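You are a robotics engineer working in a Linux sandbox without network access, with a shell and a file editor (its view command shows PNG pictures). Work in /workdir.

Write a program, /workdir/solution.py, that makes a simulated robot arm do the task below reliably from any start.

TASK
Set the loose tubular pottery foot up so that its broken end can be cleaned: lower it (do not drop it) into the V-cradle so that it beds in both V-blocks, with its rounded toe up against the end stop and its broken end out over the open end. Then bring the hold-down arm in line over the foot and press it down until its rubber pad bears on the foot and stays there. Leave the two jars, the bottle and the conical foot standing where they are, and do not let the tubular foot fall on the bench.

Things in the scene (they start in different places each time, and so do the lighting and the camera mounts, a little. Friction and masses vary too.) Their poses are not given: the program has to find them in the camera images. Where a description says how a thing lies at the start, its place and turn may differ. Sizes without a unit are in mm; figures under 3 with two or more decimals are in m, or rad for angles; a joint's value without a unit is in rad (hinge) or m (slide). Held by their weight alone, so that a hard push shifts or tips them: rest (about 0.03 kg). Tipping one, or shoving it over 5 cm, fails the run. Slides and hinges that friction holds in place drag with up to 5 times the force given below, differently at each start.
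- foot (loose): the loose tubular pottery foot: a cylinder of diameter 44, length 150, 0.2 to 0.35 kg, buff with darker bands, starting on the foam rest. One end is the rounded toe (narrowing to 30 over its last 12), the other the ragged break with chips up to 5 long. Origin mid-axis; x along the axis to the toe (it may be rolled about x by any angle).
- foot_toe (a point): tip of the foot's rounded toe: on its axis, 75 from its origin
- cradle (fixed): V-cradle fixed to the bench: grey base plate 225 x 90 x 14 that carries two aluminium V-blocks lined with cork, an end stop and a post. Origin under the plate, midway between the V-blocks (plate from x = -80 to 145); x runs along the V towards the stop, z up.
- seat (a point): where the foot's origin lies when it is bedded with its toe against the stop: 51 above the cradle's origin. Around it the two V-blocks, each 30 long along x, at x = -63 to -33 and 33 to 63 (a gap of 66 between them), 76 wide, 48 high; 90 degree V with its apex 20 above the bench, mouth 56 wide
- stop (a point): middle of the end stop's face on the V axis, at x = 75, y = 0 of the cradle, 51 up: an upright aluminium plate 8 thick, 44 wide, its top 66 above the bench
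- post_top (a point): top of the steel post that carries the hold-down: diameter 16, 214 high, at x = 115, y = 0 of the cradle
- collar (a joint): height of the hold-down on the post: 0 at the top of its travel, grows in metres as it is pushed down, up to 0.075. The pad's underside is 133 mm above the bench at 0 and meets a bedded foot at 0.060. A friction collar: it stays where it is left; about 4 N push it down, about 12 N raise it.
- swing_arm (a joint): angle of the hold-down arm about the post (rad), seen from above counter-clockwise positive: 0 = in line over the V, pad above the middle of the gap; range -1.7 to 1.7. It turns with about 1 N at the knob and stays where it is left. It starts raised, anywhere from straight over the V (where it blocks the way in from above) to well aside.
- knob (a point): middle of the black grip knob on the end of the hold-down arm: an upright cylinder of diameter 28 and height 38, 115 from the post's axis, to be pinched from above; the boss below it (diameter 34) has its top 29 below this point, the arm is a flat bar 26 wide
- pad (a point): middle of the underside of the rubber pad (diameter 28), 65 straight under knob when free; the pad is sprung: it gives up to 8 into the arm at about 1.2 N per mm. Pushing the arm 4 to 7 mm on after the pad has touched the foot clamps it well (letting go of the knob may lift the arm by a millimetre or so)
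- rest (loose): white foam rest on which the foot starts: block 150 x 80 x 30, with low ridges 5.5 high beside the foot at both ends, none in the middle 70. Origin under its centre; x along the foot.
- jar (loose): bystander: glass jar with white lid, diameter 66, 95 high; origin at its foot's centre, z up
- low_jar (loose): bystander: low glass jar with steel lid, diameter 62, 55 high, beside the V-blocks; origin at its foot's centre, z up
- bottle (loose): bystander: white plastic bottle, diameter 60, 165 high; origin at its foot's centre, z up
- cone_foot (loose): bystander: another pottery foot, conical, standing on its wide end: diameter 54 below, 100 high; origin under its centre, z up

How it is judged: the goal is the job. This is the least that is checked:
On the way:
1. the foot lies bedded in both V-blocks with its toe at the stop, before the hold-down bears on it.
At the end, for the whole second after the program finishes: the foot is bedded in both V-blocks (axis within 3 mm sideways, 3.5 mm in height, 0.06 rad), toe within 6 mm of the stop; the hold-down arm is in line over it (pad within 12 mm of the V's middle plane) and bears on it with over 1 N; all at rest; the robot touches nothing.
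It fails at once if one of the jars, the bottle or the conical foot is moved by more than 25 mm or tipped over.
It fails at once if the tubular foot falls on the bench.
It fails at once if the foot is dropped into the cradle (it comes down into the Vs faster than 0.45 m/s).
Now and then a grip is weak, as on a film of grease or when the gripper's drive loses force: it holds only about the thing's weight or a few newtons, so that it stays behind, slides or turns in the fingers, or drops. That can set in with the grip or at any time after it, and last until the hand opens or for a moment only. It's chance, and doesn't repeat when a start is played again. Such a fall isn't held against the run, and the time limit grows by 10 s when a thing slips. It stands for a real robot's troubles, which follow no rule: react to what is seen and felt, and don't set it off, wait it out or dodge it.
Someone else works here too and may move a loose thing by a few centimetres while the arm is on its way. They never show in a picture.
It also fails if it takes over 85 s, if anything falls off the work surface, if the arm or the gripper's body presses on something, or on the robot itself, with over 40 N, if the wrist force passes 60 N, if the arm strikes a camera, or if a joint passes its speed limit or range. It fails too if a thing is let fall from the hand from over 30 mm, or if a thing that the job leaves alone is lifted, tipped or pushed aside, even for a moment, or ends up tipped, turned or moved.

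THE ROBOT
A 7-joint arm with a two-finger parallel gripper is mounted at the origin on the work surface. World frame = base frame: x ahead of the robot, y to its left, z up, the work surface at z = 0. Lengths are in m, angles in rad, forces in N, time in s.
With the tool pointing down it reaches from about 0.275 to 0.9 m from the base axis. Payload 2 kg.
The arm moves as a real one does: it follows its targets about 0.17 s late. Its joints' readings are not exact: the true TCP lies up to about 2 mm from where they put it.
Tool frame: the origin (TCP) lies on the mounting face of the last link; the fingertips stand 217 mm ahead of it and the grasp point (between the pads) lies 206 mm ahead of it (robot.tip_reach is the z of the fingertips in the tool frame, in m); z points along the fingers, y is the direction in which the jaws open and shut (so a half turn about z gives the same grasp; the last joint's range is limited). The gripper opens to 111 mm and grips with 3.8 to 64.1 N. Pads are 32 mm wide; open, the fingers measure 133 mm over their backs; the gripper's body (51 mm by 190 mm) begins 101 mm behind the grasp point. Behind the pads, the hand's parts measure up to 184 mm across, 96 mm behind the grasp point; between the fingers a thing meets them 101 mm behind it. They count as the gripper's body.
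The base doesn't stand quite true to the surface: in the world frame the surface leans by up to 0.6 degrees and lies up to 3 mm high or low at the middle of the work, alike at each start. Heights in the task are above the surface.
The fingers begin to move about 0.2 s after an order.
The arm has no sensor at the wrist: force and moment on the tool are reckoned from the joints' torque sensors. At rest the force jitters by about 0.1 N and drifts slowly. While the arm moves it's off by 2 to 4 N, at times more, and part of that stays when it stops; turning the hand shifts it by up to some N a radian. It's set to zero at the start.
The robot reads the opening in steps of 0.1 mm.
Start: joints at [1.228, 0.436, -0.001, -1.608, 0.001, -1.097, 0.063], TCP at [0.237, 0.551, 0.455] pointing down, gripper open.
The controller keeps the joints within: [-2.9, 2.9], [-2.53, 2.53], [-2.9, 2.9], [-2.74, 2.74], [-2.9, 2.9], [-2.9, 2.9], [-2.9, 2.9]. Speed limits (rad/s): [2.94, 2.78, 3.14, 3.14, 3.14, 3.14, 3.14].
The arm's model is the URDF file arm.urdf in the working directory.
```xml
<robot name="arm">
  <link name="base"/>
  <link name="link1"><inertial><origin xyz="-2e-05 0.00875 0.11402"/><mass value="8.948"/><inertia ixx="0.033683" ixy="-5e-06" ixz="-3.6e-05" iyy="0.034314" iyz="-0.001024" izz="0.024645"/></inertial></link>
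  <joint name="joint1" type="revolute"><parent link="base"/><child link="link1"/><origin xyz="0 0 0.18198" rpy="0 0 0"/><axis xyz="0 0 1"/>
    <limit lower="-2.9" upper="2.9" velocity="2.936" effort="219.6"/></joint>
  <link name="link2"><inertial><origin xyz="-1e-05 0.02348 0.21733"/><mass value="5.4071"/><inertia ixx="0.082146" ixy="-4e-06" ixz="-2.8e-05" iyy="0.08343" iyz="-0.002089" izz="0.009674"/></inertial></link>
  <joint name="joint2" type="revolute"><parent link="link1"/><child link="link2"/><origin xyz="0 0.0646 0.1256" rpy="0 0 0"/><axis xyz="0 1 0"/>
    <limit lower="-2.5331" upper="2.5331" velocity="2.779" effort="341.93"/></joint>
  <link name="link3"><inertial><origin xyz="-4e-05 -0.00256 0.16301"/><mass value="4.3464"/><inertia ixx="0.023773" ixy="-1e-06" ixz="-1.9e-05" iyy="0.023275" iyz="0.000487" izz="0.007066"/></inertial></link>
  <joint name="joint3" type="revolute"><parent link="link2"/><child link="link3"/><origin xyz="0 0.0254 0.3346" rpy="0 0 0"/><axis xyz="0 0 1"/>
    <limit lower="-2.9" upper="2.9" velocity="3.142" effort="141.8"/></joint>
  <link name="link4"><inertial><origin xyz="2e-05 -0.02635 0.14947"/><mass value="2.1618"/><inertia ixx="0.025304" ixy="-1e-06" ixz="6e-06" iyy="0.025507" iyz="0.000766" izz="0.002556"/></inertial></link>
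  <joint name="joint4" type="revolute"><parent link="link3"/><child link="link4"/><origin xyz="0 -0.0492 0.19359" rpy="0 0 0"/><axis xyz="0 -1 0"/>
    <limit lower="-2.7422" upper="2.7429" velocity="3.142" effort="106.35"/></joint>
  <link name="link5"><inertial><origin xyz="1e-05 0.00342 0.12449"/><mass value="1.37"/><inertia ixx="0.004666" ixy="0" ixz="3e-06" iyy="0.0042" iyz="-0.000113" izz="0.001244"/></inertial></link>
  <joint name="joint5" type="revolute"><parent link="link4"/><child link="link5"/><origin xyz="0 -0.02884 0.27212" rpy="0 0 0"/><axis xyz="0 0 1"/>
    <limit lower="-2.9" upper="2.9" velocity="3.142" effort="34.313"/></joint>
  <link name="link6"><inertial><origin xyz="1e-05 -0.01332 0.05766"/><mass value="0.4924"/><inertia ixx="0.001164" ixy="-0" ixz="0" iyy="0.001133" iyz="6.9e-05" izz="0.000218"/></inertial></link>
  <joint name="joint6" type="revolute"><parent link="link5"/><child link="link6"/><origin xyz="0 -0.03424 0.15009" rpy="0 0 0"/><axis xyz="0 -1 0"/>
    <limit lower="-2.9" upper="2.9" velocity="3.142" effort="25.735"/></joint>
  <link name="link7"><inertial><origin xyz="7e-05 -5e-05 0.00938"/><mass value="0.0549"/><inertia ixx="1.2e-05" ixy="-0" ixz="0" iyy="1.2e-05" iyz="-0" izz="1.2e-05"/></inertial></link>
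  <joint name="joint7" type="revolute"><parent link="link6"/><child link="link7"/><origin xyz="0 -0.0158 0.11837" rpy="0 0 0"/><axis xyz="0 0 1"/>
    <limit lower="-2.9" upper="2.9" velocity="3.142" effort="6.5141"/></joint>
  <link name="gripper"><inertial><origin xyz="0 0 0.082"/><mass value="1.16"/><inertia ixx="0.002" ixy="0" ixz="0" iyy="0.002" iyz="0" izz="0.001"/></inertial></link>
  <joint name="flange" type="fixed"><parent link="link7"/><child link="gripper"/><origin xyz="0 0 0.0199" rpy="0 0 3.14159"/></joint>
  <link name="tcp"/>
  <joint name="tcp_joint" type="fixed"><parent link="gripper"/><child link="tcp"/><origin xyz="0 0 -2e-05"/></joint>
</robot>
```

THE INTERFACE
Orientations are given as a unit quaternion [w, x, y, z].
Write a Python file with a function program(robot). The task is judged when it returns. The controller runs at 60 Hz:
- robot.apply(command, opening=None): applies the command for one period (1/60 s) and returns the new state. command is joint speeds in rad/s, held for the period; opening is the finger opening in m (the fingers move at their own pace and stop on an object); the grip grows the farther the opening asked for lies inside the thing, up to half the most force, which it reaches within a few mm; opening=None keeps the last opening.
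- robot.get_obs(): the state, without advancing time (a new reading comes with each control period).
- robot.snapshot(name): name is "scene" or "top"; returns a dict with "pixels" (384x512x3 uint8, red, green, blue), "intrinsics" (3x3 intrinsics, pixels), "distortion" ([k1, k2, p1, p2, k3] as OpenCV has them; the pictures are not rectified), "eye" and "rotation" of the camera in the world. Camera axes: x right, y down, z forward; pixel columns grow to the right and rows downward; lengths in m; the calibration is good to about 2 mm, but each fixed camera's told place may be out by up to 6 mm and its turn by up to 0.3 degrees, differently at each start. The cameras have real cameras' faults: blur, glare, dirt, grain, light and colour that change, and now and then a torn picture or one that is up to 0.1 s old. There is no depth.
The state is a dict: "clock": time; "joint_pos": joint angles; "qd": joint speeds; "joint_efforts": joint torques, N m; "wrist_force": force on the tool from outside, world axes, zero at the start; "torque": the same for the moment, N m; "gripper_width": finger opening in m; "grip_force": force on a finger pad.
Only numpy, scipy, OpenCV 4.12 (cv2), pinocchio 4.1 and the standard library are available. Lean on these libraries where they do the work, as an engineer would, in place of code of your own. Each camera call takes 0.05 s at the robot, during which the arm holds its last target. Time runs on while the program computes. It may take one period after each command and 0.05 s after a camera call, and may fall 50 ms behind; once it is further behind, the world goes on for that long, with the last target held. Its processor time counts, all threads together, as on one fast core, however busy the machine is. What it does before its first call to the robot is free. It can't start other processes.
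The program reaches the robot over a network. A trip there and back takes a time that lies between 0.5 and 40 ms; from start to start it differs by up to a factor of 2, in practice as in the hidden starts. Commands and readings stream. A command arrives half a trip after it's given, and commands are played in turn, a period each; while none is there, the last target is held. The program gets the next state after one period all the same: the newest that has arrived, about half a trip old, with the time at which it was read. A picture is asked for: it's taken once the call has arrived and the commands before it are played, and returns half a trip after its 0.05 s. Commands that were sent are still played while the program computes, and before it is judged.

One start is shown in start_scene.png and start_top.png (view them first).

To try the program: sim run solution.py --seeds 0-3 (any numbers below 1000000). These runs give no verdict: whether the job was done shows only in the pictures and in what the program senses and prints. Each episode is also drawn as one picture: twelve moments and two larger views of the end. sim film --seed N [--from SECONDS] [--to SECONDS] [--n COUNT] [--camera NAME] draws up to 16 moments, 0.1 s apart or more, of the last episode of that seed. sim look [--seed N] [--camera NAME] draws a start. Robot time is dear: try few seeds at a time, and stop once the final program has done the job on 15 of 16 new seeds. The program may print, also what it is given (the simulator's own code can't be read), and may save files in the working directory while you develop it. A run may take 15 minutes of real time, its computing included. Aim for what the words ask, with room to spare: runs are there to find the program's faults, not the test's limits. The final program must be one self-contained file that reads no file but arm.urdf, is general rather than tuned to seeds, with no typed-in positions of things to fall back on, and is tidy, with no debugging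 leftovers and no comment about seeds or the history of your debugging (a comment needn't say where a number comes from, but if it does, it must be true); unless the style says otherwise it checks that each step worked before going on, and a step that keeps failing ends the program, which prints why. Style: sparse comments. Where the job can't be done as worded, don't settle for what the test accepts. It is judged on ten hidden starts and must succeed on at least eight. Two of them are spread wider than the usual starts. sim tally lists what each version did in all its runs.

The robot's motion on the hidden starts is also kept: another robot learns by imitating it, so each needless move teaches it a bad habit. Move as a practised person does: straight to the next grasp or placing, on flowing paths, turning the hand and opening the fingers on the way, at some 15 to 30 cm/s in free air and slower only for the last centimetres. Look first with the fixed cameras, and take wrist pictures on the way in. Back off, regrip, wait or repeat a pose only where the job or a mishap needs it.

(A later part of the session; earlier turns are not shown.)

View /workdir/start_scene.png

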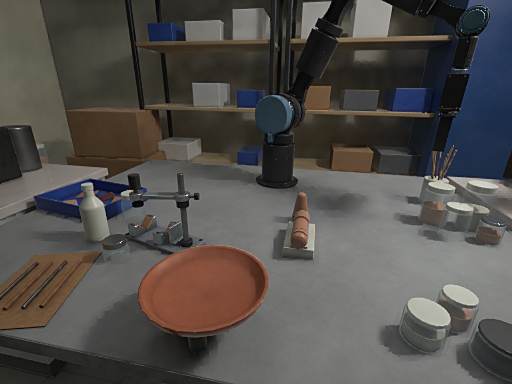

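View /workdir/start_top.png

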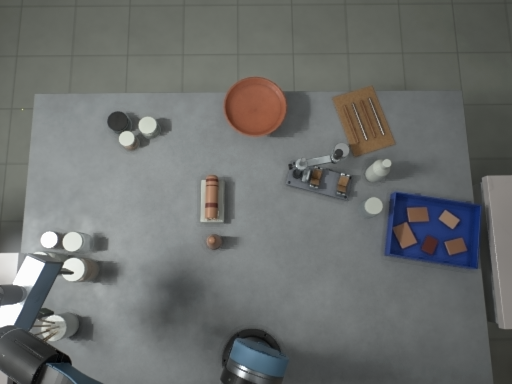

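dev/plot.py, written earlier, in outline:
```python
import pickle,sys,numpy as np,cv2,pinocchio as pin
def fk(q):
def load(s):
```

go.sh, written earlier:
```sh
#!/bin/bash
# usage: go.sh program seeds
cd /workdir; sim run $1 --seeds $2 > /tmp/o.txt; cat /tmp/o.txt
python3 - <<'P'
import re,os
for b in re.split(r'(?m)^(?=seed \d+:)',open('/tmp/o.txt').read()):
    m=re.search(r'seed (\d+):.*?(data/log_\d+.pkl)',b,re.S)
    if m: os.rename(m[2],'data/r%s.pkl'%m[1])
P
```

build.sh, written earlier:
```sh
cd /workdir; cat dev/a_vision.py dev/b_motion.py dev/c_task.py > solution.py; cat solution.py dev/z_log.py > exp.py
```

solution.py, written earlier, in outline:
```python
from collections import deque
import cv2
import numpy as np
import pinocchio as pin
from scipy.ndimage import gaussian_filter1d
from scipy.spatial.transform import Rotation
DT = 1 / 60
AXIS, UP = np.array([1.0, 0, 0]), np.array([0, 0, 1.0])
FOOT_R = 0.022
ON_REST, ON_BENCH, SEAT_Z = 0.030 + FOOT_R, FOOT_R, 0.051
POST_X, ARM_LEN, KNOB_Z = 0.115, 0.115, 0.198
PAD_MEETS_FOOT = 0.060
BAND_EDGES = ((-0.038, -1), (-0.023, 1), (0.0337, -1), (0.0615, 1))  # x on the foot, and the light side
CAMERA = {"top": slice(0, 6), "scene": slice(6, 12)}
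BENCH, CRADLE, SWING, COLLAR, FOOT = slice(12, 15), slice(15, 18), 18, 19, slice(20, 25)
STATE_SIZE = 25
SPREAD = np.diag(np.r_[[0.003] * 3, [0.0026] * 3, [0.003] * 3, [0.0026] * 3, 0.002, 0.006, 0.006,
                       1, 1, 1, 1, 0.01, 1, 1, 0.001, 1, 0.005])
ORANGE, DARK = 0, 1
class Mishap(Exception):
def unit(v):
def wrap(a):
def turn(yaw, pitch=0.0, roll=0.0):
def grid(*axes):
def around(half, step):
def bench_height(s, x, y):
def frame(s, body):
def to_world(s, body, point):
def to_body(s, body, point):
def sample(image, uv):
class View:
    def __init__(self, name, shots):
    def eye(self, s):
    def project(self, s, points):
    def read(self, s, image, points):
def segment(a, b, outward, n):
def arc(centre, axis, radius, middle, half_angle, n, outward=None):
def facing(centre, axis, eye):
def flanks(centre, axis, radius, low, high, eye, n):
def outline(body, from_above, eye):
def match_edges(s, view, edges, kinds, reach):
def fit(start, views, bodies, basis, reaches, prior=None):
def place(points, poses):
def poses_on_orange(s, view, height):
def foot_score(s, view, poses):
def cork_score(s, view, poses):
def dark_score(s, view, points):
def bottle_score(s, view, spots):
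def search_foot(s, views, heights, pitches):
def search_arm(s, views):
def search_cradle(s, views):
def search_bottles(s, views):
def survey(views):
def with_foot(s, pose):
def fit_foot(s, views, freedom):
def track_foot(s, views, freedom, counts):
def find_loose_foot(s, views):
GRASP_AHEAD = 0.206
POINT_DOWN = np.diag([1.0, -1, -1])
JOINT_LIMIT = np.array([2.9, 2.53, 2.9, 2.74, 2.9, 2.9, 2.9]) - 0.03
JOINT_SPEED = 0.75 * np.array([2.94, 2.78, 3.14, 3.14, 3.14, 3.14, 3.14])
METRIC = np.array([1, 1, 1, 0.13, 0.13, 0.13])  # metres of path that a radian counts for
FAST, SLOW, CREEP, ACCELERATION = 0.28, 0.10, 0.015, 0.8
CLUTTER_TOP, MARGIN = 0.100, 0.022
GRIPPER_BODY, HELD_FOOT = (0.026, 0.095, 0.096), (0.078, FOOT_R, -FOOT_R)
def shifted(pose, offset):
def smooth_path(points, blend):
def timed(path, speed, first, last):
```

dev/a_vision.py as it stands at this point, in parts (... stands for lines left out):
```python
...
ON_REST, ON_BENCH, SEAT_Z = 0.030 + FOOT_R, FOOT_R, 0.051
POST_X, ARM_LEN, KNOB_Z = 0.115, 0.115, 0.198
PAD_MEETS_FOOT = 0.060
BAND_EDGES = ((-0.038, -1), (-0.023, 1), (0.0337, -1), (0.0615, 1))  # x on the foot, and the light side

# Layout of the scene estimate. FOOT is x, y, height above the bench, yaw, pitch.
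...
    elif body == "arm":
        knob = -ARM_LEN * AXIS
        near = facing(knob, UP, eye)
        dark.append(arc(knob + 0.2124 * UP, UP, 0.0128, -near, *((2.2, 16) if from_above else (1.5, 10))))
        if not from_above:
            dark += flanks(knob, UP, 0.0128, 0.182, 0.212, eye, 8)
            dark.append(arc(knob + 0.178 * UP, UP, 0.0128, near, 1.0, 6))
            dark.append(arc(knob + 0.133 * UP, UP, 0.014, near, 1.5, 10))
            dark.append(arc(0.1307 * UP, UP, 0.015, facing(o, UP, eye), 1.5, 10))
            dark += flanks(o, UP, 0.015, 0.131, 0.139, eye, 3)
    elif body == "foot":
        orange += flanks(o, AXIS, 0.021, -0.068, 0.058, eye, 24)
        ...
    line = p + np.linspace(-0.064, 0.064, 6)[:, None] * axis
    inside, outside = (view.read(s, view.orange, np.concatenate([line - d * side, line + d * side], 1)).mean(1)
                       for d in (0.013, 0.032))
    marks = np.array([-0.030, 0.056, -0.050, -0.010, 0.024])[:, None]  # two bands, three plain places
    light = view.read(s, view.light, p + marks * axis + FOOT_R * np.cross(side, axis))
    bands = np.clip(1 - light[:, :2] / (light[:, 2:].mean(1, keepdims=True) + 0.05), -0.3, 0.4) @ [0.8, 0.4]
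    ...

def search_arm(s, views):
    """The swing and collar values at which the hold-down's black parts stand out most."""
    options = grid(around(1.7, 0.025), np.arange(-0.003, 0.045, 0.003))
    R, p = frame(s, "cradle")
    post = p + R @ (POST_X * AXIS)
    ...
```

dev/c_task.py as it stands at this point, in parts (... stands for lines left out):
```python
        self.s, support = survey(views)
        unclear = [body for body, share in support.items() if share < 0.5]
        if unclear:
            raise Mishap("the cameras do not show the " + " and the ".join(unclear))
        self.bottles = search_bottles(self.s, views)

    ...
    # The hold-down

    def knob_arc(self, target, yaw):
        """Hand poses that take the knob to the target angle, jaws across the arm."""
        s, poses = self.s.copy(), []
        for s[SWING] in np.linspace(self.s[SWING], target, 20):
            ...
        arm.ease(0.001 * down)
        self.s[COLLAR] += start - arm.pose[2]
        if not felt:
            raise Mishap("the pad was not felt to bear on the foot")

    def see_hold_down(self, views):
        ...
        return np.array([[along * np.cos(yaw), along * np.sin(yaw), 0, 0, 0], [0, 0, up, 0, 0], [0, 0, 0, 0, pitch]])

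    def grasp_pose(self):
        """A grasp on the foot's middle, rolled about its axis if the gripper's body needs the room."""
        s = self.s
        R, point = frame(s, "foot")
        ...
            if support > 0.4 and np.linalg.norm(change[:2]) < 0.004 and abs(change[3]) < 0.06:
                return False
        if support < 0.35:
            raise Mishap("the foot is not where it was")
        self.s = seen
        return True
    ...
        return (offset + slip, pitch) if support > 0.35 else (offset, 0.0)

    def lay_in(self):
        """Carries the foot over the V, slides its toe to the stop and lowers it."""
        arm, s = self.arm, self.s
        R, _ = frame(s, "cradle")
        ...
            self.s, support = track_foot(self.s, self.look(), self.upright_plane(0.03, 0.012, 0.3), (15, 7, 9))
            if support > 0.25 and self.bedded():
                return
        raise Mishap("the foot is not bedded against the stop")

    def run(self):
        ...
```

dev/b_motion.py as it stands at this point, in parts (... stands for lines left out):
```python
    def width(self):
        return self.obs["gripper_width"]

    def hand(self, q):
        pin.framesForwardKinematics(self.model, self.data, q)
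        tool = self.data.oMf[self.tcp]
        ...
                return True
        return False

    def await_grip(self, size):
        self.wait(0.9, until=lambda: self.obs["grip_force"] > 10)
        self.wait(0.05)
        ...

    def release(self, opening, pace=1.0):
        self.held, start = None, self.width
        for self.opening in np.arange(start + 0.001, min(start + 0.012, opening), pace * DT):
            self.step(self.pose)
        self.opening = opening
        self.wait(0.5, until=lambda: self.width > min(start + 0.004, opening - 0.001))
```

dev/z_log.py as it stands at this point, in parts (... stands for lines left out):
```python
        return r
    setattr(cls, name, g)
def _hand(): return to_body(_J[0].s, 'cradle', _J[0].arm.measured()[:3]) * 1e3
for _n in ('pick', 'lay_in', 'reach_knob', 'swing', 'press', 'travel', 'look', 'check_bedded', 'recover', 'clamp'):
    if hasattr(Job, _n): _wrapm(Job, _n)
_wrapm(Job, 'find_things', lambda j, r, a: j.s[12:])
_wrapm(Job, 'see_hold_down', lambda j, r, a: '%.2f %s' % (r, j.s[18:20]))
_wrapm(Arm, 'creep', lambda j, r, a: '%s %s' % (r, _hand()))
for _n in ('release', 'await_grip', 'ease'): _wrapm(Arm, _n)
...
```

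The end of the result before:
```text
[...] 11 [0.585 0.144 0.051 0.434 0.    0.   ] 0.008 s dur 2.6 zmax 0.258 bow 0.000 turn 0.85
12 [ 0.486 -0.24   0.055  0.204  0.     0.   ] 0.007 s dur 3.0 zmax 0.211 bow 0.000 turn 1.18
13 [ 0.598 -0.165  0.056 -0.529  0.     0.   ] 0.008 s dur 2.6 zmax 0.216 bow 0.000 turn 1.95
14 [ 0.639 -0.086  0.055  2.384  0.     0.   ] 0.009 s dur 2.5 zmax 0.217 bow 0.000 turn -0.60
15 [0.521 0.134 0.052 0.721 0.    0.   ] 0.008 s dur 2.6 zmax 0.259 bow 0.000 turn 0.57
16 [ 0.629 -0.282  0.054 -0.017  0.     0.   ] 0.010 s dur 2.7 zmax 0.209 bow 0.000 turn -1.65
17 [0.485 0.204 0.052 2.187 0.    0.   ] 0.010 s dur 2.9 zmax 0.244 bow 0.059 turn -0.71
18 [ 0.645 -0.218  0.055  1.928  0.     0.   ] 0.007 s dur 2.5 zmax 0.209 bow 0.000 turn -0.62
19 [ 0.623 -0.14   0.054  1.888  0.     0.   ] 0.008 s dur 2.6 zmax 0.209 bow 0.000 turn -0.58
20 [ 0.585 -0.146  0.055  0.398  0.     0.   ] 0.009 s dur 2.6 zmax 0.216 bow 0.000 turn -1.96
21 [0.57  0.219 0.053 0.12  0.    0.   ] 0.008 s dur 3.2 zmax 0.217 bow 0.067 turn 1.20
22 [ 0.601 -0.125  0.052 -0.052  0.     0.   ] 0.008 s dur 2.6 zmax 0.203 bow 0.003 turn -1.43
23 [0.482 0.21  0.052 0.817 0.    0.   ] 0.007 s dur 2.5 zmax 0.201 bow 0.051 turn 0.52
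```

```bash
cd /workdir; time dev/go.sh exp.py 2-7 | grep -v -e data/log -e printed: -e drawn
```

```text
seed 2: ran (20.35 s, 0.47 s of it while the program computed)
  peaks (forces smoothed over 0.04 s; joint_speed as a share of its limit): {'wrist_N': 20.54, 'joint_speed': 0.58}
    0.0 find_things [-0.001  0.002 -0.     0.535 -0.099  1.33  -0.944  0.001  0.569  0.235  0.052  0.319 -0.001]
    6.6   track 1 views support 0.90  local mm [-0.   0.2  0. ]  yaw,pitch [-0.001  0.   ]
    10.4   track 1 views support 0.71  local mm [2.7 0.  1.5]  yaw,pitch [ 0.    -0.006]
    11.9 creep True [-2.104 -0.109 61.553]
    12.6 creep True [-2.257 -2.199 54.845]
    14.8   track 1 views support 0.89  local mm [-1.7  0.   1.5]  yaw,pitch [0.    0.011]
    18.0 creep True [ -0.736  -2.614 126.879]
    18.9 see_hold_down 1.00 [-0.007  0.059]
    18.9   track 1 views support 0.96  local mm [-1.7 -0.   1.6]  yaw,pitch [0.    0.008]
seed 3: ran (20.45 s, 0.48 s of it while the program computed)
  peaks (forces smoothed over 0.04 s; joint_speed as a share of its limit): {'wrist_N': 15.27, 'joint_speed': 0.59}
    0.0 find_things [-0.     0.006 -0.006  0.476  0.262  1.617 -0.54   0.015  0.481 -0.133  0.053  0.618  0.001]
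    6.5   track 1 views support 0.79  local mm [-1.   0.8  0. ]  yaw,pitch [0.004 0.   ]
    10.3   track 1 views support 0.86  local mm [ 0.5  0.  13.5]  yaw,pitch [ 0. -0.]
    10.6   track 1 views support 0.90  local mm [ 0.3 -0.   1.9]  yaw,pitch [ 0.    -0.006]
    11.9 creep True [-2.435 -1.123 62.35 ]
    12.8 creep True [-2.83  -1.599 51.285]
    15.1   track 1 views support 0.82  local mm [-2. -0.  1.]  yaw,pitch [0.    0.021]
    18.1 creep True [ -1.502  -0.72  126.64 ]
    19.0 see_hold_down 0.91 [-0.005  0.059]
    19.0   track 1 views support 0.78  local mm [-2.7 -0.   0.5]  yaw,pitch [0.    0.019]
seed 4: ran (21.17 s, 0.43 s of it while the program computed)
  peaks (forces smoothed over 0.04 s; joint_speed as a share of its limit): {'wrist_N': 24.4, 'joint_speed': 0.55}
    0.0 find_things [-0.    -0.001 -0.004  0.577 -0.138  1.312 -0.196  0.002  0.58   0.131  0.052  0.658 -0.   ]
    7.4   track 1 views support 0.94  local mm [0.3 0.2 0. ]  yaw,pitch [-0.002  0.   ]
    11.0   track 1 views support 0.76  local mm [4.3 0.  2.1]  yaw,pitch [0.    0.001]
    12.4 creep True [-2.717 -0.259 61.563]
    13.3 creep True [-4.154 -3.35  51.674]
    15.6   track 1 views support 1.00  local mm [-4.   0.   1.2]  yaw,pitch [ 0.    -0.002]
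    18.8 creep True [ -0.799  -2.8   127.91 ]
    19.7 see_hold_down 1.00 [-0.001  0.059]
    19.7   track 1 views support 0.88  local mm [-4.5 -0.   0.6]  yaw,pitch [0.    0.011]
    19.7   track 1 views support 0.86  local mm [-4.5 -0.   0.6]  yaw,pitch [0.    0.011]
seed 5: ran (22.24 s, 0.49 s of it while the program computed)
  peaks (forces smoothed over 0.04 s; joint_speed as a share of its limit): {'wrist_N': 17.1, 'joint_speed': 0.45}
    0.0 find_things [ 0.     0.003 -0.009  0.615  0.134  1.438  0.234 -0.003  0.57  -0.247  0.052 -0.31  -0.   ]
    8.2   track 1 views support 0.96  local mm [ 0.1 -0.2  0. ]  yaw,pitch [-0.001  0.   ]
    12.1   track 1 views support 0.86  local mm [ 0.2 -0.   1.4]  yaw,pitch [ 0.    -0.022]
    13.6 creep True [-0.903 -0.829 61.866]
    14.5 creep True [-1.388 -1.278 52.069]
    16.8   track 1 views support 0.85  local mm [-1.3 -0.   0.3]  yaw,pitch [0.    0.001]
    19.9 creep True [  0.334  -1.783 128.151]
    20.8 see_hold_down 0.93 [0.003 0.059]
    20.8   track 1 views support 0.86  local mm [-2.1  0.   0.8]  yaw,pitch [0.    0.016]
seed 6: ran (21.69 s, 0.41 s of it while the program computed)
  peaks (forces smoothed over 0.04 s; joint_speed as a share of its limit): {'wrist_N': 19.22, 'joint_speed': 0.51}
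    0.0 find_things [ 0.001  0.002 -0.005  0.631 -0.203  1.504 -0.056  0.007  0.537  0.141  0.052  1.212  0.   ]
    8.0   track 1 views support 0.89  local mm [ 0.1 -0.4  0. ]  yaw,pitch [-0.001  0.   ]
    11.8   track 1 views support 0.74  local mm [ 2.2 -0.   9.3]  yaw,pitch [0.    0.005]
    12.0   track 1 views support 0.72  local mm [1.7 0.  0.2]  yaw,pitch [0.    0.003]
    13.4 creep True [-2.633 -0.65  61.593]
    14.2 creep True [-3.503  0.166 53.717]
    16.4   track 1 views support 0.96  local mm [-2.   0.   2.5]  yaw,pitch [0.    0.006]
    19.4 creep True [ -1.722   0.798 129.085]
    20.3 see_hold_down 0.95 [-0.012  0.058]
    20.3   track 1 views support 0.83  local mm [-2.8  0.   2.2]  yaw,pitch [0.    0.009]
seed 7: ran (20.57 s, 0.32 s of it while the program computed)
  peaks (forces smoothed over 0.04 s; joint_speed as a share of its limit): {'wrist_N': 18.32, 'joint_speed': 0.5}
    0.0 find_things [-0.     0.001 -0.009  0.554  0.287  1.412 -0.253  0.009  0.499 -0.103  0.053  2.508  0.001]
    6.8   track 1 views support 0.99  local mm [-0.2 -0.1  0. ]  yaw,pitch [0.003 0.   ]
    10.6   track 1 views support 0.86  local mm [-1.  -0.   3.6]  yaw,pitch [0.    0.008]
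    12.1 creep True [-0.755 -1.006 62.065]
    12.9 creep True [-0.734 -2.395 52.861]
    15.4   track 1 views support 0.82  local mm [-1.3 -0.   1.7]  yaw,pitch [0.    0.016]
    18.3 creep True [ -2.828  -1.773 129.365]
    19.1 see_hold_down 0.93 [0.004 0.058]
    19.1   track 1 views support 0.76  local mm [-1.7 -0.   1.5]  yaw,pitch [0.    0.018]
6 run

real	0m45.870s
user	0m0.051s
sys	0m0.020s
```

```bash
cd /workdir; OMP_NUM_THREADS=1 python3 - <<'E'
import sys; sys.path.insert(0,'dev')
from plot import *
import solution as S
np.set_printoptions(precision=4,suppress=True)
for sd in (0,1):
    L=load(sd); s=L['notes'][0][2].copy(); s[18]=0; s[19]=.063
    v=S.View('scene',[L['shots'][-1][2]]); s2,sup=S.fit(s,[v],['arm'],S.SPREAD[[18,19]]*[[.05],[1]],(4,3,2)); print('hard stop',sd,s2[18:20],sup)
ims=[]
for sd in range(2,8):
    L=load(sd); nt={n:i for i,n,_ in L['notes']}; t=L['clock']; a=nt['press']; b=nt['release']+25
    z=L['p'][a:b,2]*1e3; F=L['wrist_force'][a:b,2]-L['wrist_force'][a,2]
    k=np.argmax((F[nt['release']-a:]<F[nt['release']-a]-5))+nt['release']-a
    zz,FF=z[:k][z[:k]<z[k]+16],F[:k][z[:k]<z[k]+16]
    c=min((np.std(FF-1.2*np.maximum(z0-zz,0)),z0) for z0 in np.arange(z[k]-2,z[k]+12,.1))
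    print(sd,'compression at letting go %.1f'%(c[1]-z[k-1]),'at trigger %.1f'%(c[1]-z[nt['ease']-a]),'rms %.2f'%c[0])
    ims.append(plot(L,[('F',L['wrist_force']-L['wrist_force'][a]),('z',np.clip((L['p'][:,2]-L['p'][b-15,2])*1e3,-5,15))],t[a],t[b],W=620,H=280))
cv2.imwrite('pics/p.png',np.vstack([np.hstack(ims[:3]),np.hstack(ims[3:])]))
E
cp pics/p.png pics/p2.png; python3 dev/plot.py 4
```

View /workdir/pics/p2.png

View /workdir/pics/p.png

```text
hard stop 0 [-0.0031  0.0607] {'arm': np.float64(0.9827586206896551)}
hard stop 1 [-0.0097  0.0636] {'arm': np.float64(1.0)}
2 compression at letting go 4.8 at trigger 4.3 rms 0.46
3 compression at letting go 4.7 at trigger 4.3 rms 0.65
4 compression at letting go 4.5 at trigger 4.2 rms 0.76
5 compression at letting go 4.8 at trigger 4.2 rms 0.67
6 compression at letting go 3.8 at trigger 3.8 rms 0.97
7 compression at letting go 3.9 at trigger 3.9 rms 0.96
```

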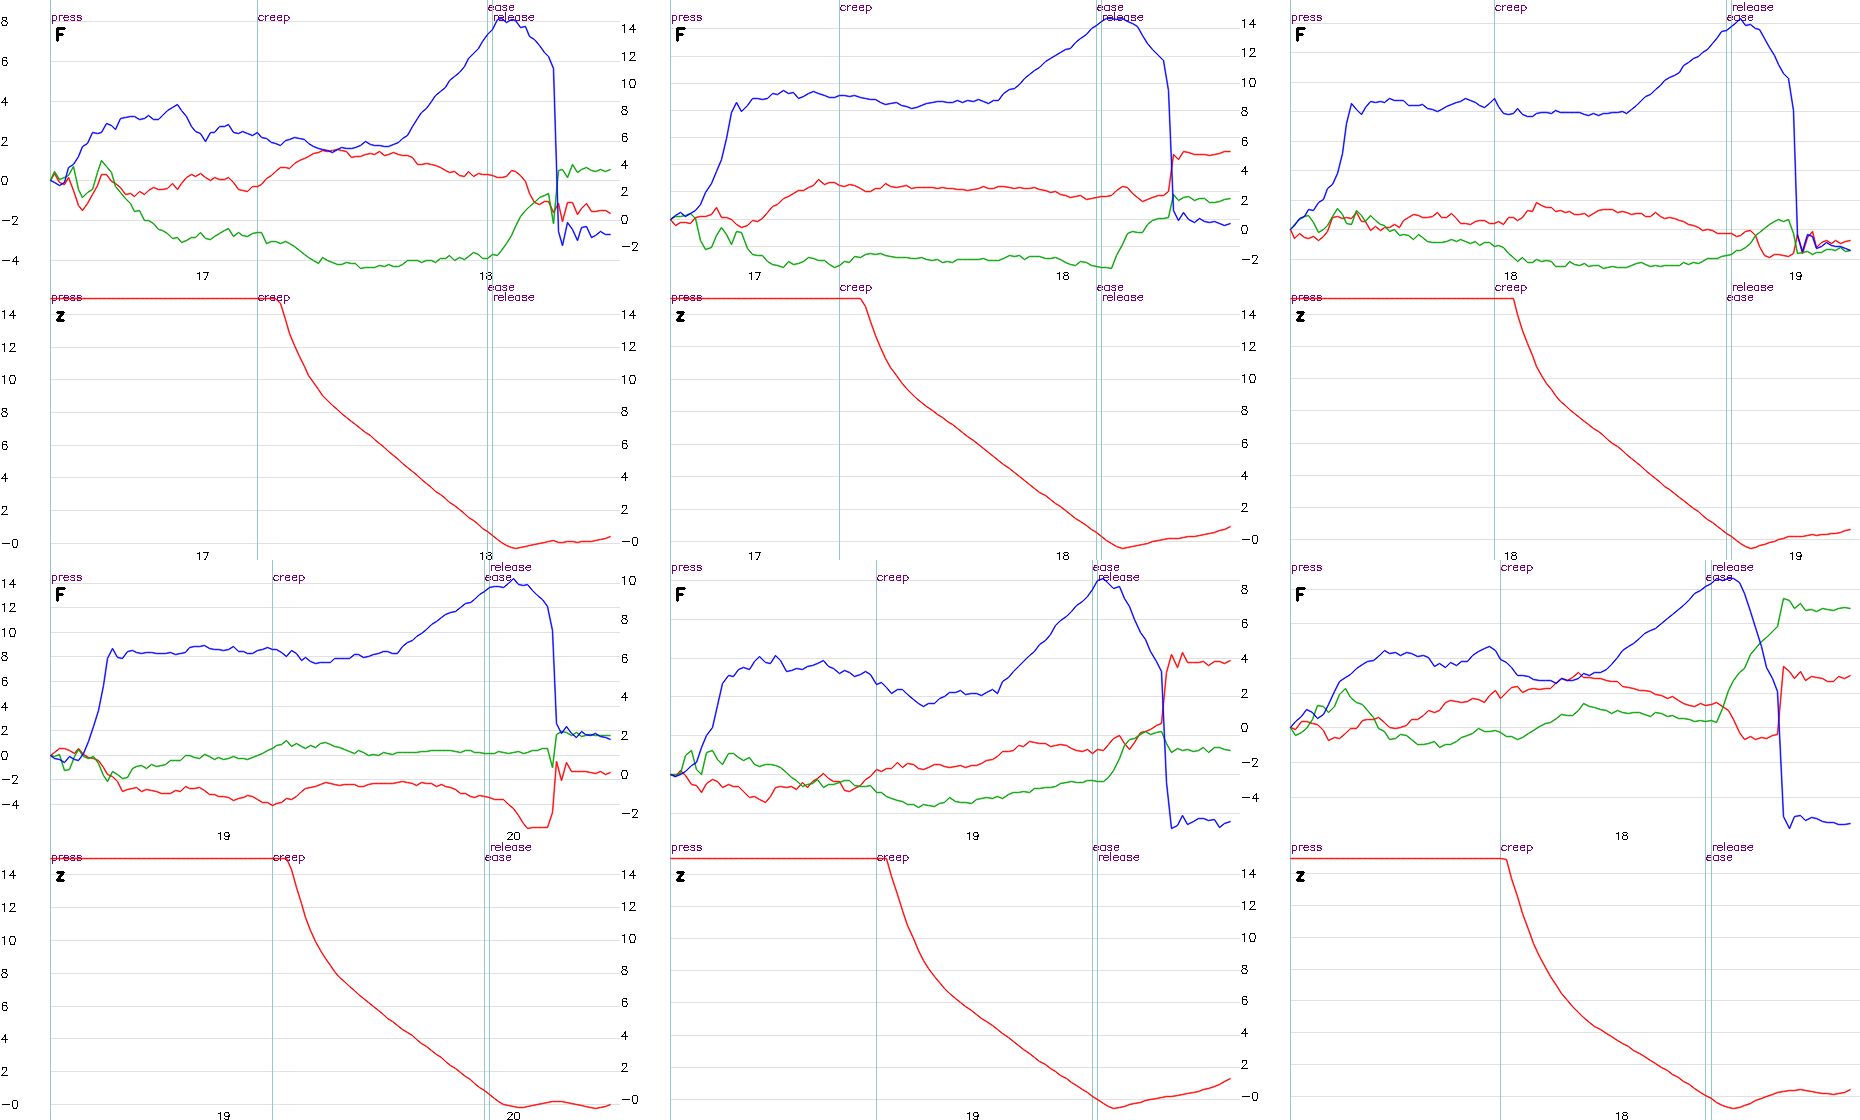

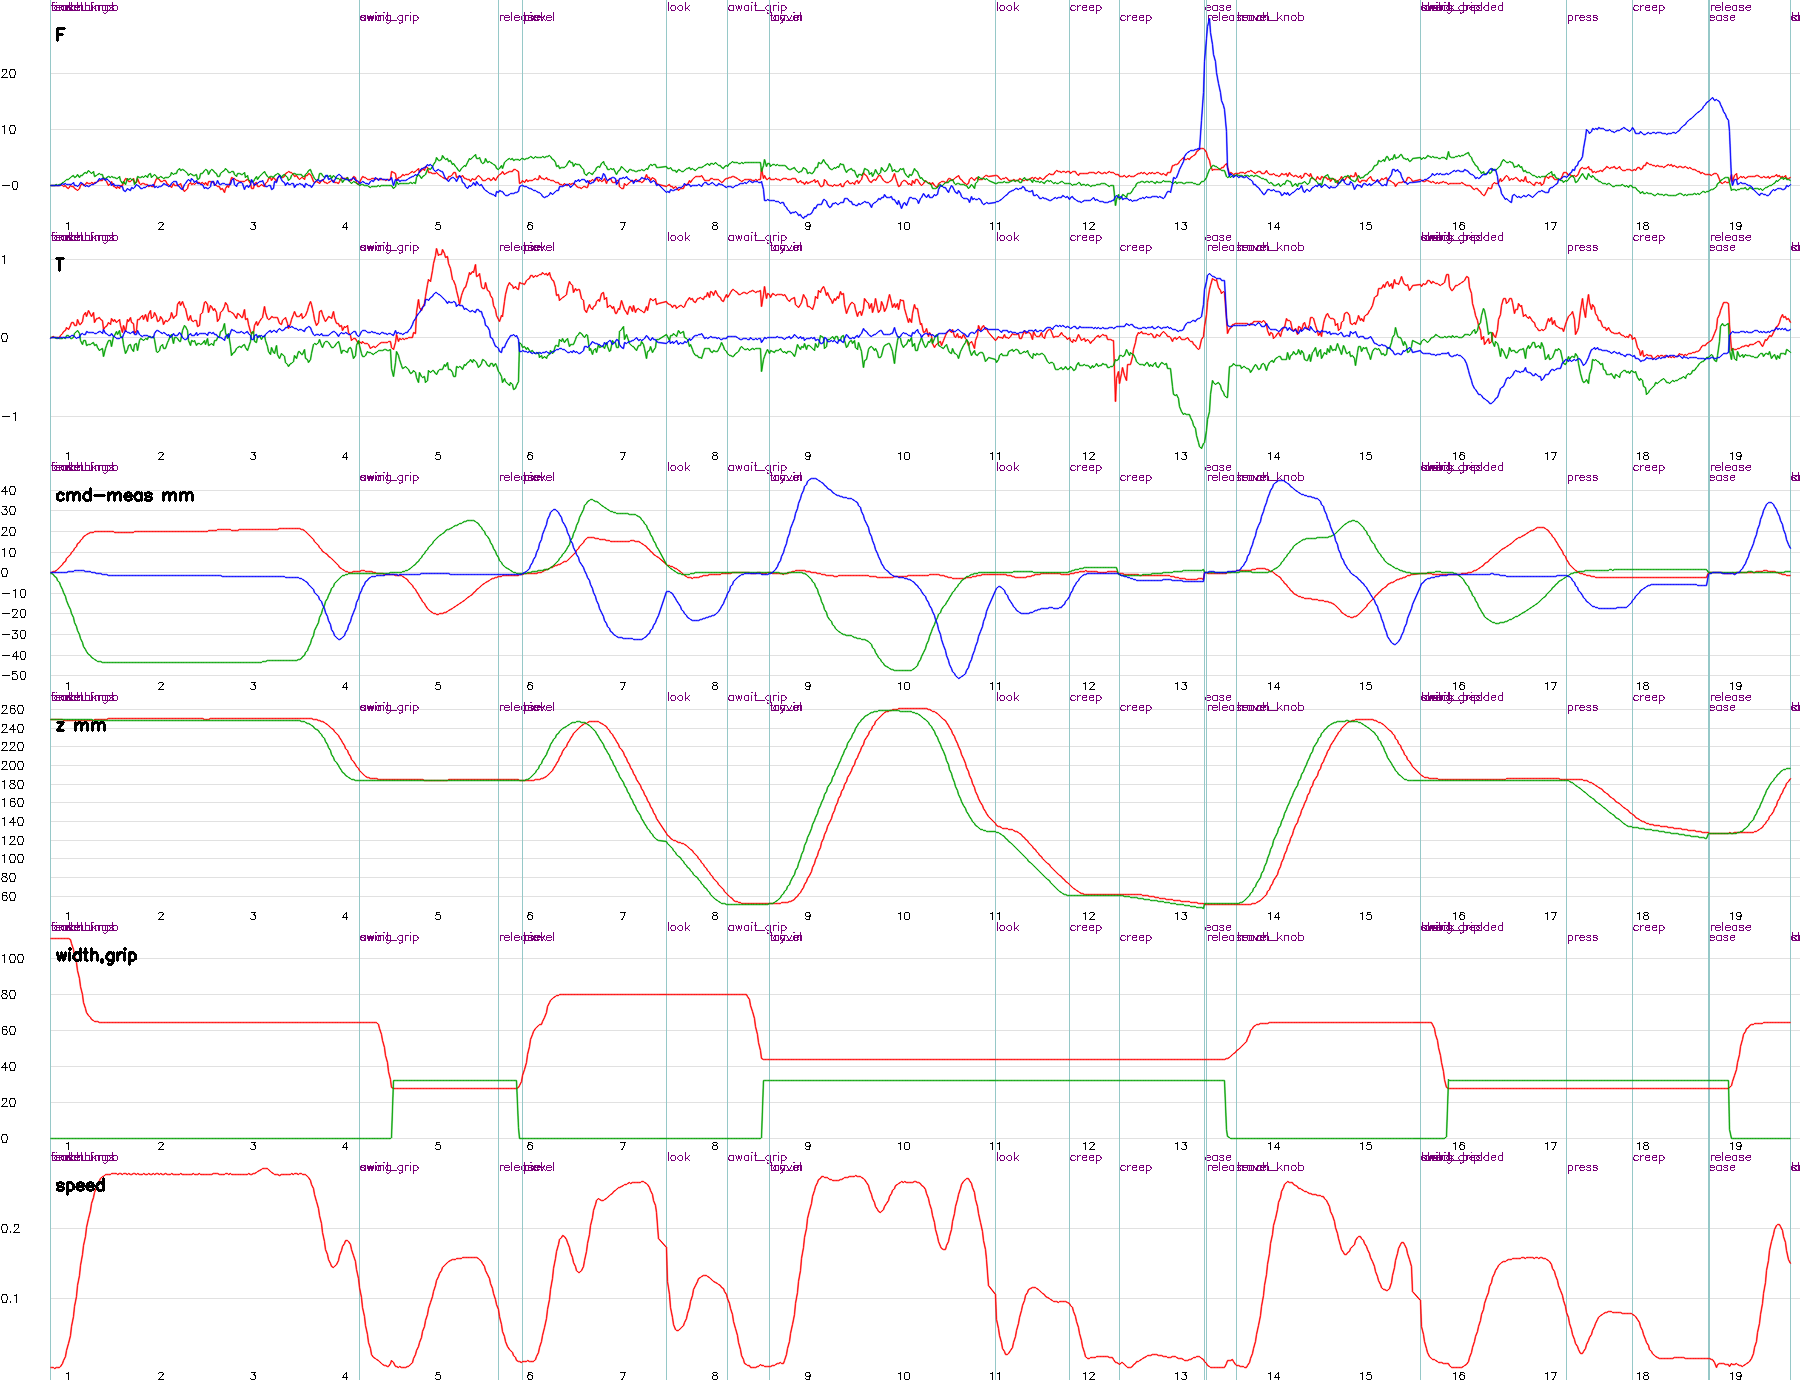

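```bash
cd /workdir; python3 - <<'E'
def rep(a,b):
    global t
    assert t.count(a)==1,(a,t.count(a)); t=t.replace(a,b)
t=open('dev/a_vision.py').read()
rep("((-0.038, -1), (-0.023, 1), (0.0337, -1), (0.0615, 1))","((-0.0395, -1), (-0.0245, 1), (0.032, -1), (0.060, 1))")
rep("[-0.030, 0.056, -0.050, -0.010, 0.024]","[-0.032, 0.055, -0.052, -0.012, 0.022]")
rep("0.2124 * UP","0.2164 * UP"); rep("0.0128, 0.182, 0.212","0.0128, 0.186, 0.216"); rep("0.178 * UP","0.182 * UP")
rep("0.133 * UP","0.137 * UP"); rep("0.1307 * UP","0.1347 * UP"); rep("0.015, 0.131, 0.139","0.015, 0.135, 0.143")
rep("np.arange(-0.003, 0.045, 0.003)","np.arange(0, 0.07, 0.003)")
open('dev/a_vision.py','w').write(t)
E
cat > dev/c_task.py <<'E'


# ---------------------------------------------------------------- the job

FOOT_SIZE, KNOB_SIZE = 2 * FOOT_R, 0.028
KNOB_GRIP_Z = KNOB_Z - 0.012  # low on the knob, with the fingertips just above the boss
WIDE, NARROW, SQUEEZE = 0.080, 0.064, 0.010
CLEAR_SWING, ASIDE = 1.12, 1.25  # the gripper's body passes the hold-down beyond CLEAR_SWING
HOVER, TOE_GAP, OVER_VEE = 0.068, 0.008, 0.010
FINGER_PLAY = 0.011  # how far the fingers may stand from the middle of the gap between the V-blocks
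CLAMP_FORCE = 5.8
LYING_FREEDOM, LYING_STEPS = np.diag([0.06, 0.06, 0, 0.5, 0])[[0, 1, 3]], (19, 19, 9)
ATTEMPTS = 5


def keep_trying(step):
    for attempt in range(ATTEMPTS):
        try:
            return step(again=attempt > 0)
        except Mishap as mishap:
            print(f"{step.__name__}: {mishap}")
    raise Mishap(f"{step.__name__} failed {ATTEMPTS} times")


class Job:
    def __init__(self, robot):
        self.robot, self.arm = robot, Arm(robot)
        self.s, self.bottles = None, []
        self.picked_at = None
        self.in_hand = np.zeros(3)  # the foot's origin from the grasp point: along the foot, sideways, up
        self.toe_yaw = 0.0  # the foot's yaw less the hand's
        self.toe_felt = False

    def look(self, names=("scene",), count=1):
        shots = [[self.robot.snapshot(name) for name in names] for _ in range(count)]
        return [View(name, k) for name, k in zip(names, zip(*shots))]

    def obstacles(self):
        def cylinder(body, x, radius, top):
            centre = to_world(self.s, body, [x, 0, top])
            return centre[0], centre[1], radius, centre[2]

        found = [cylinder("cradle", POST_X, 0.010, 0.214), cylinder("arm", -ARM_LEN, 0.015, 0.217)]
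        found += [cylinder("arm", x, 0.018, 0.172) for x in np.linspace(-ARM_LEN, 0.035, 6)]
        found += [(x, y, radius, top) for x, y, _ in self.bottles for radius, top in ((0.016, 0.165), (0.031, 0.125))]
        return np.array(found)

    def parts(self):
        fingers = (0.016, max(self.arm.width, self.arm.opening) / 2 + 0.012, -0.011)
        return [fingers, GRIPPER_BODY] + [HELD_FOOT] * (self.arm.held == FOOT_SIZE)

    def travel(self, goal, last=0.0):
        self.arm.move(route(self.arm.pose, goal, self.parts(), self.obstacles()), last=last)

    def let_go_and_rise(self):
        arm = self.arm
        arm.release(max(NARROW, arm.opening))
        rise = lowest_safe(arm.pose, self.parts(), self.obstacles()) - arm.pose[2]
        if rise > 0.002:
            arm.move([shifted(arm.pose, rise * UP)])
        arm.wait(0.1)

    def step_aside(self):
        """Turns the arm out of the top camera's way; to the other side if it is aside already."""
        pose = self.arm.pose
        now = np.arctan2(pose[1], pose[0])
        bearing = np.copysign(1.0, now if abs(now) < 0.95 else -now)
        self.travel(np.r_[0.5 * np.cos(bearing), 0.5 * np.sin(bearing), 0.26, pose[3] + bearing - now, 0, 0])
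        self.arm.wait(0.1)

    # The hold-down

    def knob_arc(self, target, yaw):
        """Hand poses that take the knob to the target angle, jaws across the arm."""
        s, poses = self.s.copy(), []
        for angle in np.linspace(s[SWING], target, 20):
            s[SWING] = angle
            poses.append(np.r_[to_world(s, "arm", [-ARM_LEN, 0, KNOB_GRIP_Z]), yaw + angle - self.s[SWING], 0, 0])
        return poses

    def reach_knob(self, target):
        """Goes to the knob and starts to close the fingers on it."""
        arm, s = self.arm, self.s
        path = self.knob_arc(target, 0.0)
        yaw = arm.choose_yaw(path[0], s[CRADLE][2] + s[SWING], path[-1], target - s[SWING])
        arm.opening = NARROW
        self.travel(self.knob_arc(target, yaw)[0])
        arm.close_on(KNOB_SIZE - SQUEEZE)

    def swing(self, target):
        arm = self.arm
        arm.await_grip(KNOB_SIZE)
        arm.move(self.knob_arc(target, arm.pose[3])[1:], speed=0.24, blend=0.003, limit=30)
        self.s[SWING] = target
        if arm.width > KNOB_SIZE + 0.004:
            raise Mishap("the knob has forced the fingers apart")

    def clear_the_way(self):
        if abs(self.s[SWING]) < CLEAR_SWING:
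            # From near the middle it goes to the side where it does not hide the V from the scene camera.
            target = np.copysign(ASIDE, self.s[SWING] - 0.15 * np.sin(self.s[CRADLE][2]))
            self.reach_knob(target)
            self.swing(target)
            self.arm.release(NARROW)

    def press(self):
        """Pushes the hold-down until the pad's spring adds CLAMP_FORCE to the collar's drag."""
        arm, trace = self.arm, []
        down = -frame(self.s, "cradle")[0][:, 2]
        start, unloaded = arm.pose[2], -arm.force @ down

        def clamped():
            trace.append((arm.measured()[:3] @ down, -arm.force @ down - unloaded))
            depth, force = np.transpose(trace)
            behind = depth[-1] - depth
            drag = force[(behind > 0.005) & (behind < 0.010)]
            return force[-1] > 38 or (len(drag) > 3 and force[-2:].mean() - np.median(drag) > CLAMP_FORCE)

        free = max(PAD_MEETS_FOOT - self.s[COLLAR] - 0.006, 0.001)
        arm.move([shifted(arm.pose, free * down)], speed=0.08, last=CREEP, limit=35)
        felt = arm.creep(down, 0.032, clamped)
        arm.ease(0.002 * down)
        self.s[COLLAR] += start - arm.pose[2]
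        if not felt:
            raise Mishap("the pad was not felt to bear on the foot")

    def see_hold_down(self, views):
        """Updates its swing and height, and tells whether it was seen."""
        basis, start = SPREAD[[SWING, COLLAR]] * [[0.05], [1]], self.s.copy()
        seen, support = fit(start, views, ["arm"], basis, (4, 3, 2))
        if support["arm"] < 0.6:
            start[SWING], start[COLLAR] = search_arm(start, views)
            seen, support = fit(start, views, ["arm"], basis, (3, 2))
        if support["arm"] >= 0.6:
            self.s = seen
        return support["arm"] >= 0.6

    # The foot

    def seat(self):
        return np.r_[to_world(self.s, "cradle", SEAT_Z * UP)[:2], SEAT_Z, self.s[CRADLE][2], 0]

    def foot_in_cradle_frame(self):
        return to_body(self.s, "cradle", frame(self.s, "foot")[1])

    def in_vee(self):
        x, y, z = self.foot_in_cradle_frame()
        yaw, pitch = wrap(self.s[FOOT][3] - self.s[CRADLE][2]), self.s[FOOT][4]
        return -0.04 < x < 0.01 and abs(y) < 0.008 and abs(z - SEAT_Z) < 0.006 and max(abs(yaw), abs(pitch)) < 0.07

    def bedded(self):
        # Touch places the stop better than the cameras do.
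        return self.in_vee() and self.foot_in_cradle_frame()[0] > (-0.006 if self.toe_felt else -0.003)

    def track_in_plane(self, along, up, pitch, counts):
        """Looks for the foot in the upright plane through its axis, where the jaws or the V keep it."""
        yaw = self.s[FOOT][3]
        freedom = np.array([[along * np.cos(yaw), along * np.sin(yaw), 0, 0, 0], [0, 0, up, 0, 0], [0, 0, 0, 0, pitch]])
        return track_foot(self.s, self.look(), freedom, counts)

    def find_foot_again(self):
        views = self.look()
        seen, support = track_foot(self.s, views, LYING_FREEDOM, LYING_STEPS)
        if support > 0.65:
            self.s = seen
            self.see_hold_down(views)
            return
        self.step_aside()
        before = np.inf
        for _ in range(8):
            views = self.look(CAMERA)
            seen, support = find_loose_foot(self.s, views)
            if support > 0.45 and np.linalg.norm(seen[FOOT][:2] - before) < 0.003:
                self.s = seen
                self.see_hold_down(views)
                return
            before = seen[FOOT][:2]
        raise Mishap("the foot is not seen at rest anywhere")

    def foot_has_moved(self, must_see):
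        """Looks at the lying foot from just above it, and takes up its new pose if it has one."""
        for cameras in (("scene",), CAMERA):
            seen, support = track_foot(self.s, self.look(cameras), LYING_FREEDOM, LYING_STEPS)
            change = seen[FOOT] - self.s[FOOT]
            if support > 0.35 and np.linalg.norm(change[:2]) < 0.004 and abs(change[3]) < 0.06:
                return False
        if support > 0.35:
            self.s = seen
        elif must_see:
            raise Mishap("the foot is not where it was")
        return support > 0.35

    def grasp_pose(self):
        """A grasp on the foot's middle, rolled about its axis if the gripper's body needs the room."""
        s = self.s
        R, point = frame(s, "foot")
        _, _, height, foot_yaw, foot_pitch = s[FOOT]
        point += max(ON_BENCH + 0.005 - height, 0) * UP
        if self.in_vee():
            point += max(-FINGER_PLAY - self.foot_in_cradle_frame()[0], 0) * R[:, 0]
        yaw = self.arm.choose_yaw(point, foot_yaw, self.seat(), wrap(s[CRADLE][2] - foot_yaw))
        pitch = np.clip(foot_pitch, -0.5, 0.5) * np.cos(yaw - foot_yaw)
        x, y, radius, top = self.obstacles().T
        body = grid(around(0.026, 0.013), around(0.095, 0.0095), [0.096, 0.12, 0.15])

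        def cost(roll):
            p = (point + body @ turn(yaw, pitch, roll).T)[:, None]
            gap = np.maximum(np.hypot(p[..., 0] - x, p[..., 1] - y) - radius, p[..., 2] - top).min()
            return 0.02 * abs(roll) - min(gap, 0.012)

        return np.r_[point, yaw, pitch, min(around(0.2, 0.05), key=cost)]

    def pick(self, again):
        def above(pose, height):
            return shifted(pose, height * turn(*pose[3:])[:, 2])

        arm = self.arm
        arm.opening = NARROW if again else WIDE
        grasp = self.grasp_pose()
        self.travel(above(grasp, HOVER), last=0.8 * SLOW)
        if self.foot_has_moved(must_see=not again):
            grasp = self.grasp_pose()
            arm.move([above(grasp, 0.9 * HOVER), grasp], speed=SLOW, blend=0.008, limit=10)
        else:
            arm.move([grasp], speed=SLOW, first=0.8 * SLOW, limit=10)
        arm.close_on(FOOT_SIZE - SQUEEZE)
        arm.await_grip(FOOT_SIZE)
        R, origin = frame(self.s, "foot")
        self.picked_at, self.toe_yaw, self.toe_felt = grasp, self.s[FOOT][3] - grasp[3], False
        self.in_hand = (origin - arm.measured()[:3]) @ R * [1, 0, 1]

    def hand_for(self, x, z):
        """The hand pose that puts the held foot's origin at x, z over the V."""
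        yaw = self.arm.pose[3] + wrap(self.s[CRADLE][2] - self.toe_yaw - self.arm.pose[3])
        return np.r_[to_world(self.s, "cradle", [x, 0, z] - self.in_hand), yaw, 0, 0]

    def see_foot_in_hand(self):
        """Updates in_hand if the foot has slid, and gives the pitch to which it has turned."""
        arm, yaw = self.arm, self.s[CRADLE][2]
        for settle in (0.0, 0.25):
            arm.wait(settle)
            expected = arm.measured()[:3] + turn(yaw) @ self.in_hand
            self.s[FOOT] = np.r_[expected - bench_height(self.s, *expected[:2]) * UP, yaw, 0]
            seen, support = self.track_in_plane(0.04, 0.016, 1.3, (17, 7, 33))
            slip, pitch = (frame(seen, "foot")[1] - expected) @ turn(yaw), seen[FOOT][4]
            # A late picture shows the descending foot too high; a slip never does.
            if support > 0.3 and abs(slip[0]) < 0.007 and slip[2] > -0.009 and abs(pitch) < 0.06:
                return 0.0
        if support < 0.4:
            return 0.0
        self.in_hand += slip * [1, 0, 1]
        return pitch

    def set_down(self, depth):
        arm = self.arm
        unloaded = arm.force[2]
        arm.creep(-UP, depth, lambda: arm.jolt()[2] > 9 or arm.force[2] - unloaded > 20)
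        arm.ease()
        arm.release(NARROW, pace=0.05)

    def put_back(self):
        self.travel(shifted(self.picked_at, (0.008 - min(self.in_hand[2], 0)) * UP))
        self.set_down(0.02)

    def level_in_vee(self, pitch):
        """Stands the foot's low end in its V-block and lays the rest down, so that it turns back in the fingers."""
        def hand(angle):
            low_end = 0.060 if angle > 0 else 0.042
            x = np.sign(angle) * max(low_end - 0.070 * np.cos(angle), 0) - TOE_GAP
            return self.hand_for(x, SEAT_Z + 0.006 + 0.070 * abs(np.sin(angle)))

        path = [hand(a) for a in np.linspace(pitch, 0, 12)]
        self.arm.move([shifted(path[0], 0.008 * UP), *path], speed=0.04, blend=0.003, last=CREEP, limit=20)
        self.set_down(0.014)

    def lay_in(self, again):
        """Carries the foot over the V, slides its toe to the stop and lowers it."""
        arm = self.arm
        along = frame(self.s, "cradle")[0][:, 0]
        if self.in_vee():
            approach = shifted(arm.pose, OVER_VEE * UP)
        else:
            lay_at = self.s[FOOT].copy()
            self.travel(self.hand_for(-TOE_GAP, SEAT_Z + OVER_VEE + HOVER))
            pitch = self.see_foot_in_hand()
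            if not -0.035 < self.in_hand[0] < FINGER_PLAY and abs(pitch) < 0.3:
                self.s[FOOT] = lay_at
                self.put_back()
                raise Mishap("the foot was held too far from its middle")
            if abs(pitch) > 0.06:
                self.level_in_vee(pitch)
                self.s[FOOT] = self.seat()
                raise Mishap("the foot turned in the fingers")
            approach = None
        # Held too near its toe, the foot is laid down short of the stop and gripped anew.
        reach = min(self.in_hand[0] + FINGER_PLAY, 0)
        ready = self.hand_for(reach - TOE_GAP, SEAT_Z + OVER_VEE)
        if approach is None:
            approach = shifted(ready, 0.3 * HOVER * UP)
        arm.move([approach, ready], speed=SLOW, blend=0.005, last=CREEP, limit=10)
        self.s[FOOT] = self.seat()
        self.toe_felt = arm.creep(along, TOE_GAP + (0.009 if reach > -0.002 else 0.002), lambda: -arm.jolt() @ along > 3)
        arm.step(shifted(arm.pose, ((arm.measured() - arm.pose)[:3] @ along - 0.0005) * along))
        self.set_down(OVER_VEE + 0.010)

    def check_bedded(self):
        for _ in range(2):
            self.s[FOOT] = self.seat()
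            self.s, support = self.track_in_plane(0.03, 0.012, 0.3, (15, 7, 9))
            if support > 0.3 and self.bedded():
                return
        raise Mishap("the foot is not bedded against the stop")

    # The steps

    def find_things(self, again):
        views = self.look(CAMERA, 3)
        self.s, support = survey(views)
        unclear = [body for body, share in support.items() if share < 0.5]
        if unclear:
            raise Mishap("the cameras do not show the " + " and the ".join(unclear))
        self.bottles = search_bottles(self.s, views)

    def bed_foot(self, again):
        if self.arm.held != FOOT_SIZE:
            if again:
                self.let_go_and_rise()
                self.find_foot_again()
            if not self.bedded():
                self.clear_the_way()
                self.pick(again)
        if self.arm.held == FOOT_SIZE:
            self.lay_in(again)
        self.reach_knob(0.0)
        self.check_bedded()

    def clamp(self, again):
        if again:
            self.let_go_and_rise()
            self.see_hold_down(self.look())
            self.reach_knob(0.0)
        self.swing(0.0)
        self.press()
        self.let_go_and_rise()
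        if not any(self.see_hold_down(self.look()) for _ in range(2)):
            print("The hold-down was felt to bear, but the camera does not show it")
        elif self.s[COLLAR] < PAD_MEETS_FOOT + 0.001 or abs(self.s[SWING]) > 0.09:
            raise Mishap("the hold-down does not sit on the foot")


def program(robot):
    job = Job(robot)
    try:
        for step in (job.find_things, job.bed_foot, job.clamp):
            keep_trying(step)
        job.check_bedded()
    except Mishap as mishap:
        print("Stopped:", mishap)
E
python3 - <<'E'
def rep(a,b):
    global t
    assert t.count(a)==1,(a,t.count(a)); t=t.replace(a,b)
t=open('/workdir/dev/b_motion.py').read()
rep('''    def hand(self, q):''','''    @property
    def force(self):
        return self.forces[-1]

    def hand(self, q):''')
rep('''    def await_grip''','''    def close_on(self, opening):
        self.opening = opening
        self.step(self.pose)

    def await_grip''')
rep('''        for self.opening in np.arange(start + 0.001, min(start + 0.012, opening), pace * DT):
            self.step(self.pose)
''','''        for gap in np.arange(start + 0.001, min(start + 0.012, opening), pace * DT):
            self.opening = gap
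            self.step(self.pose)
''')
open('/workdir/dev/b_motion.py','w').write(t)
t=open('/workdir/dev/z_log.py').read()
rep("'recover', 'clamp'","'find_foot_again', 'put_back', 'level_in_vee', 'step_aside'")
rep("lambda j, r, a: '%.2f %s' % (r, j.s[18:20])","lambda j, r, a: '%s %s' % (r, j.s[18:20]*1e3)")
t+='''_fl = find_loose_foot
def find_loose_foot(s, views):
    r, sup = _fl(s, views); print('%.1f   loose support %.2f' % (_now(), sup), r[FOOT]); return r, sup
'''
open('/workdir/dev/z_log.py','w').write(t)
E
sh dev/build.sh
cat > dev/t4.py <<'E'
import sys,time; sys.path.insert(0,'dev'); sys.path.insert(0,'.')
import plot, zoom
from solution import *
np.set_printoptions(precision=3,suppress=True,linewidth=200); rng=np.random.default_rng(0)
for sd in map(int,sys.argv[1:]):
    L=plot.load(sd); sh=L['shots']; V=[View(c,[k for _,n,k in sh[:6] if n==c]) for c in CAMERA]; s,_=survey(V)
    v=[View('scene',[sh[6][2]])]; errs=[]; t=time.time()
    for k in range(30):
        a=rng.uniform(0,6.3); r=rng.uniform(.015,.05); s1=s.copy(); s1[FOOT]+=[r*np.cos(a),r*np.sin(a),0,rng.uniform(-.3,.3),0]
        s2,sup=track_foot(s1,v,LYING_FREEDOM,LYING_STEPS); errs.append(np.linalg.norm((s2-s)[FOOT][:2])*1e3)
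    dt=(time.time()-t)/30; t=time.time(); s2,sup=find_loose_foot(s,V)
    print(sd,'moved: worst',np.sort(errs)[-4:].round(1),'%.3f s'%dt,'| loose',(s2-s)[FOOT],round(sup,2),'%.2f s'%(time.time()-t))
    nt=[i for i,n,_ in L['notes'] if n=='creep']; F=L['wrist_force']; al=frame(s,'cradle')[0][:,0]
    print('   slide jolts',np.array([-(F[i-1:i+1].mean(0)-np.median(F[i-11:i-3],0))@al for i in range(nt[0],nt[1])])[:-3].max().round(2))
E
OMP_NUM_THREADS=1 python3 dev/t4.py 2 3 4 5 6 7
```

```text
2 moved: worst [0.2 0.2 0.2 0.2] 0.013 s | loose [ 0.     0.     0.    -0.001 -0.009] 0.94 0.20 s
   slide jolts 0.65
3 moved: worst [1.3 1.3 1.3 1.4] 0.012 s | loose [-0.    -0.     0.     0.     0.015] 0.9 0.20 s
   slide jolts 0.57
4 moved: worst [0.4 0.4 0.4 0.4] 0.010 s | loose [ 0.     0.     0.    -0.001 -0.001] 0.97 0.20 s
   slide jolts 0.32
5 moved: worst [0.2 0.2 0.2 0.2] 0.010 s | loose [-0. -0.  0.  0. -0.] 0.99 0.26 s
   slide jolts 2.43
6 moved: worst [0.6 0.6 0.6 0.9] 0.011 s | loose [ 0.    -0.     0.     0.    -0.002] 0.98 0.19 s
   slide jolts 0.78
7 moved: worst [0.2 0.2 0.2 0.2] 0.011 s | loose [ 0.    -0.     0.     0.002  0.005] 0.99 0.19 s
   slide jolts 0.91
```

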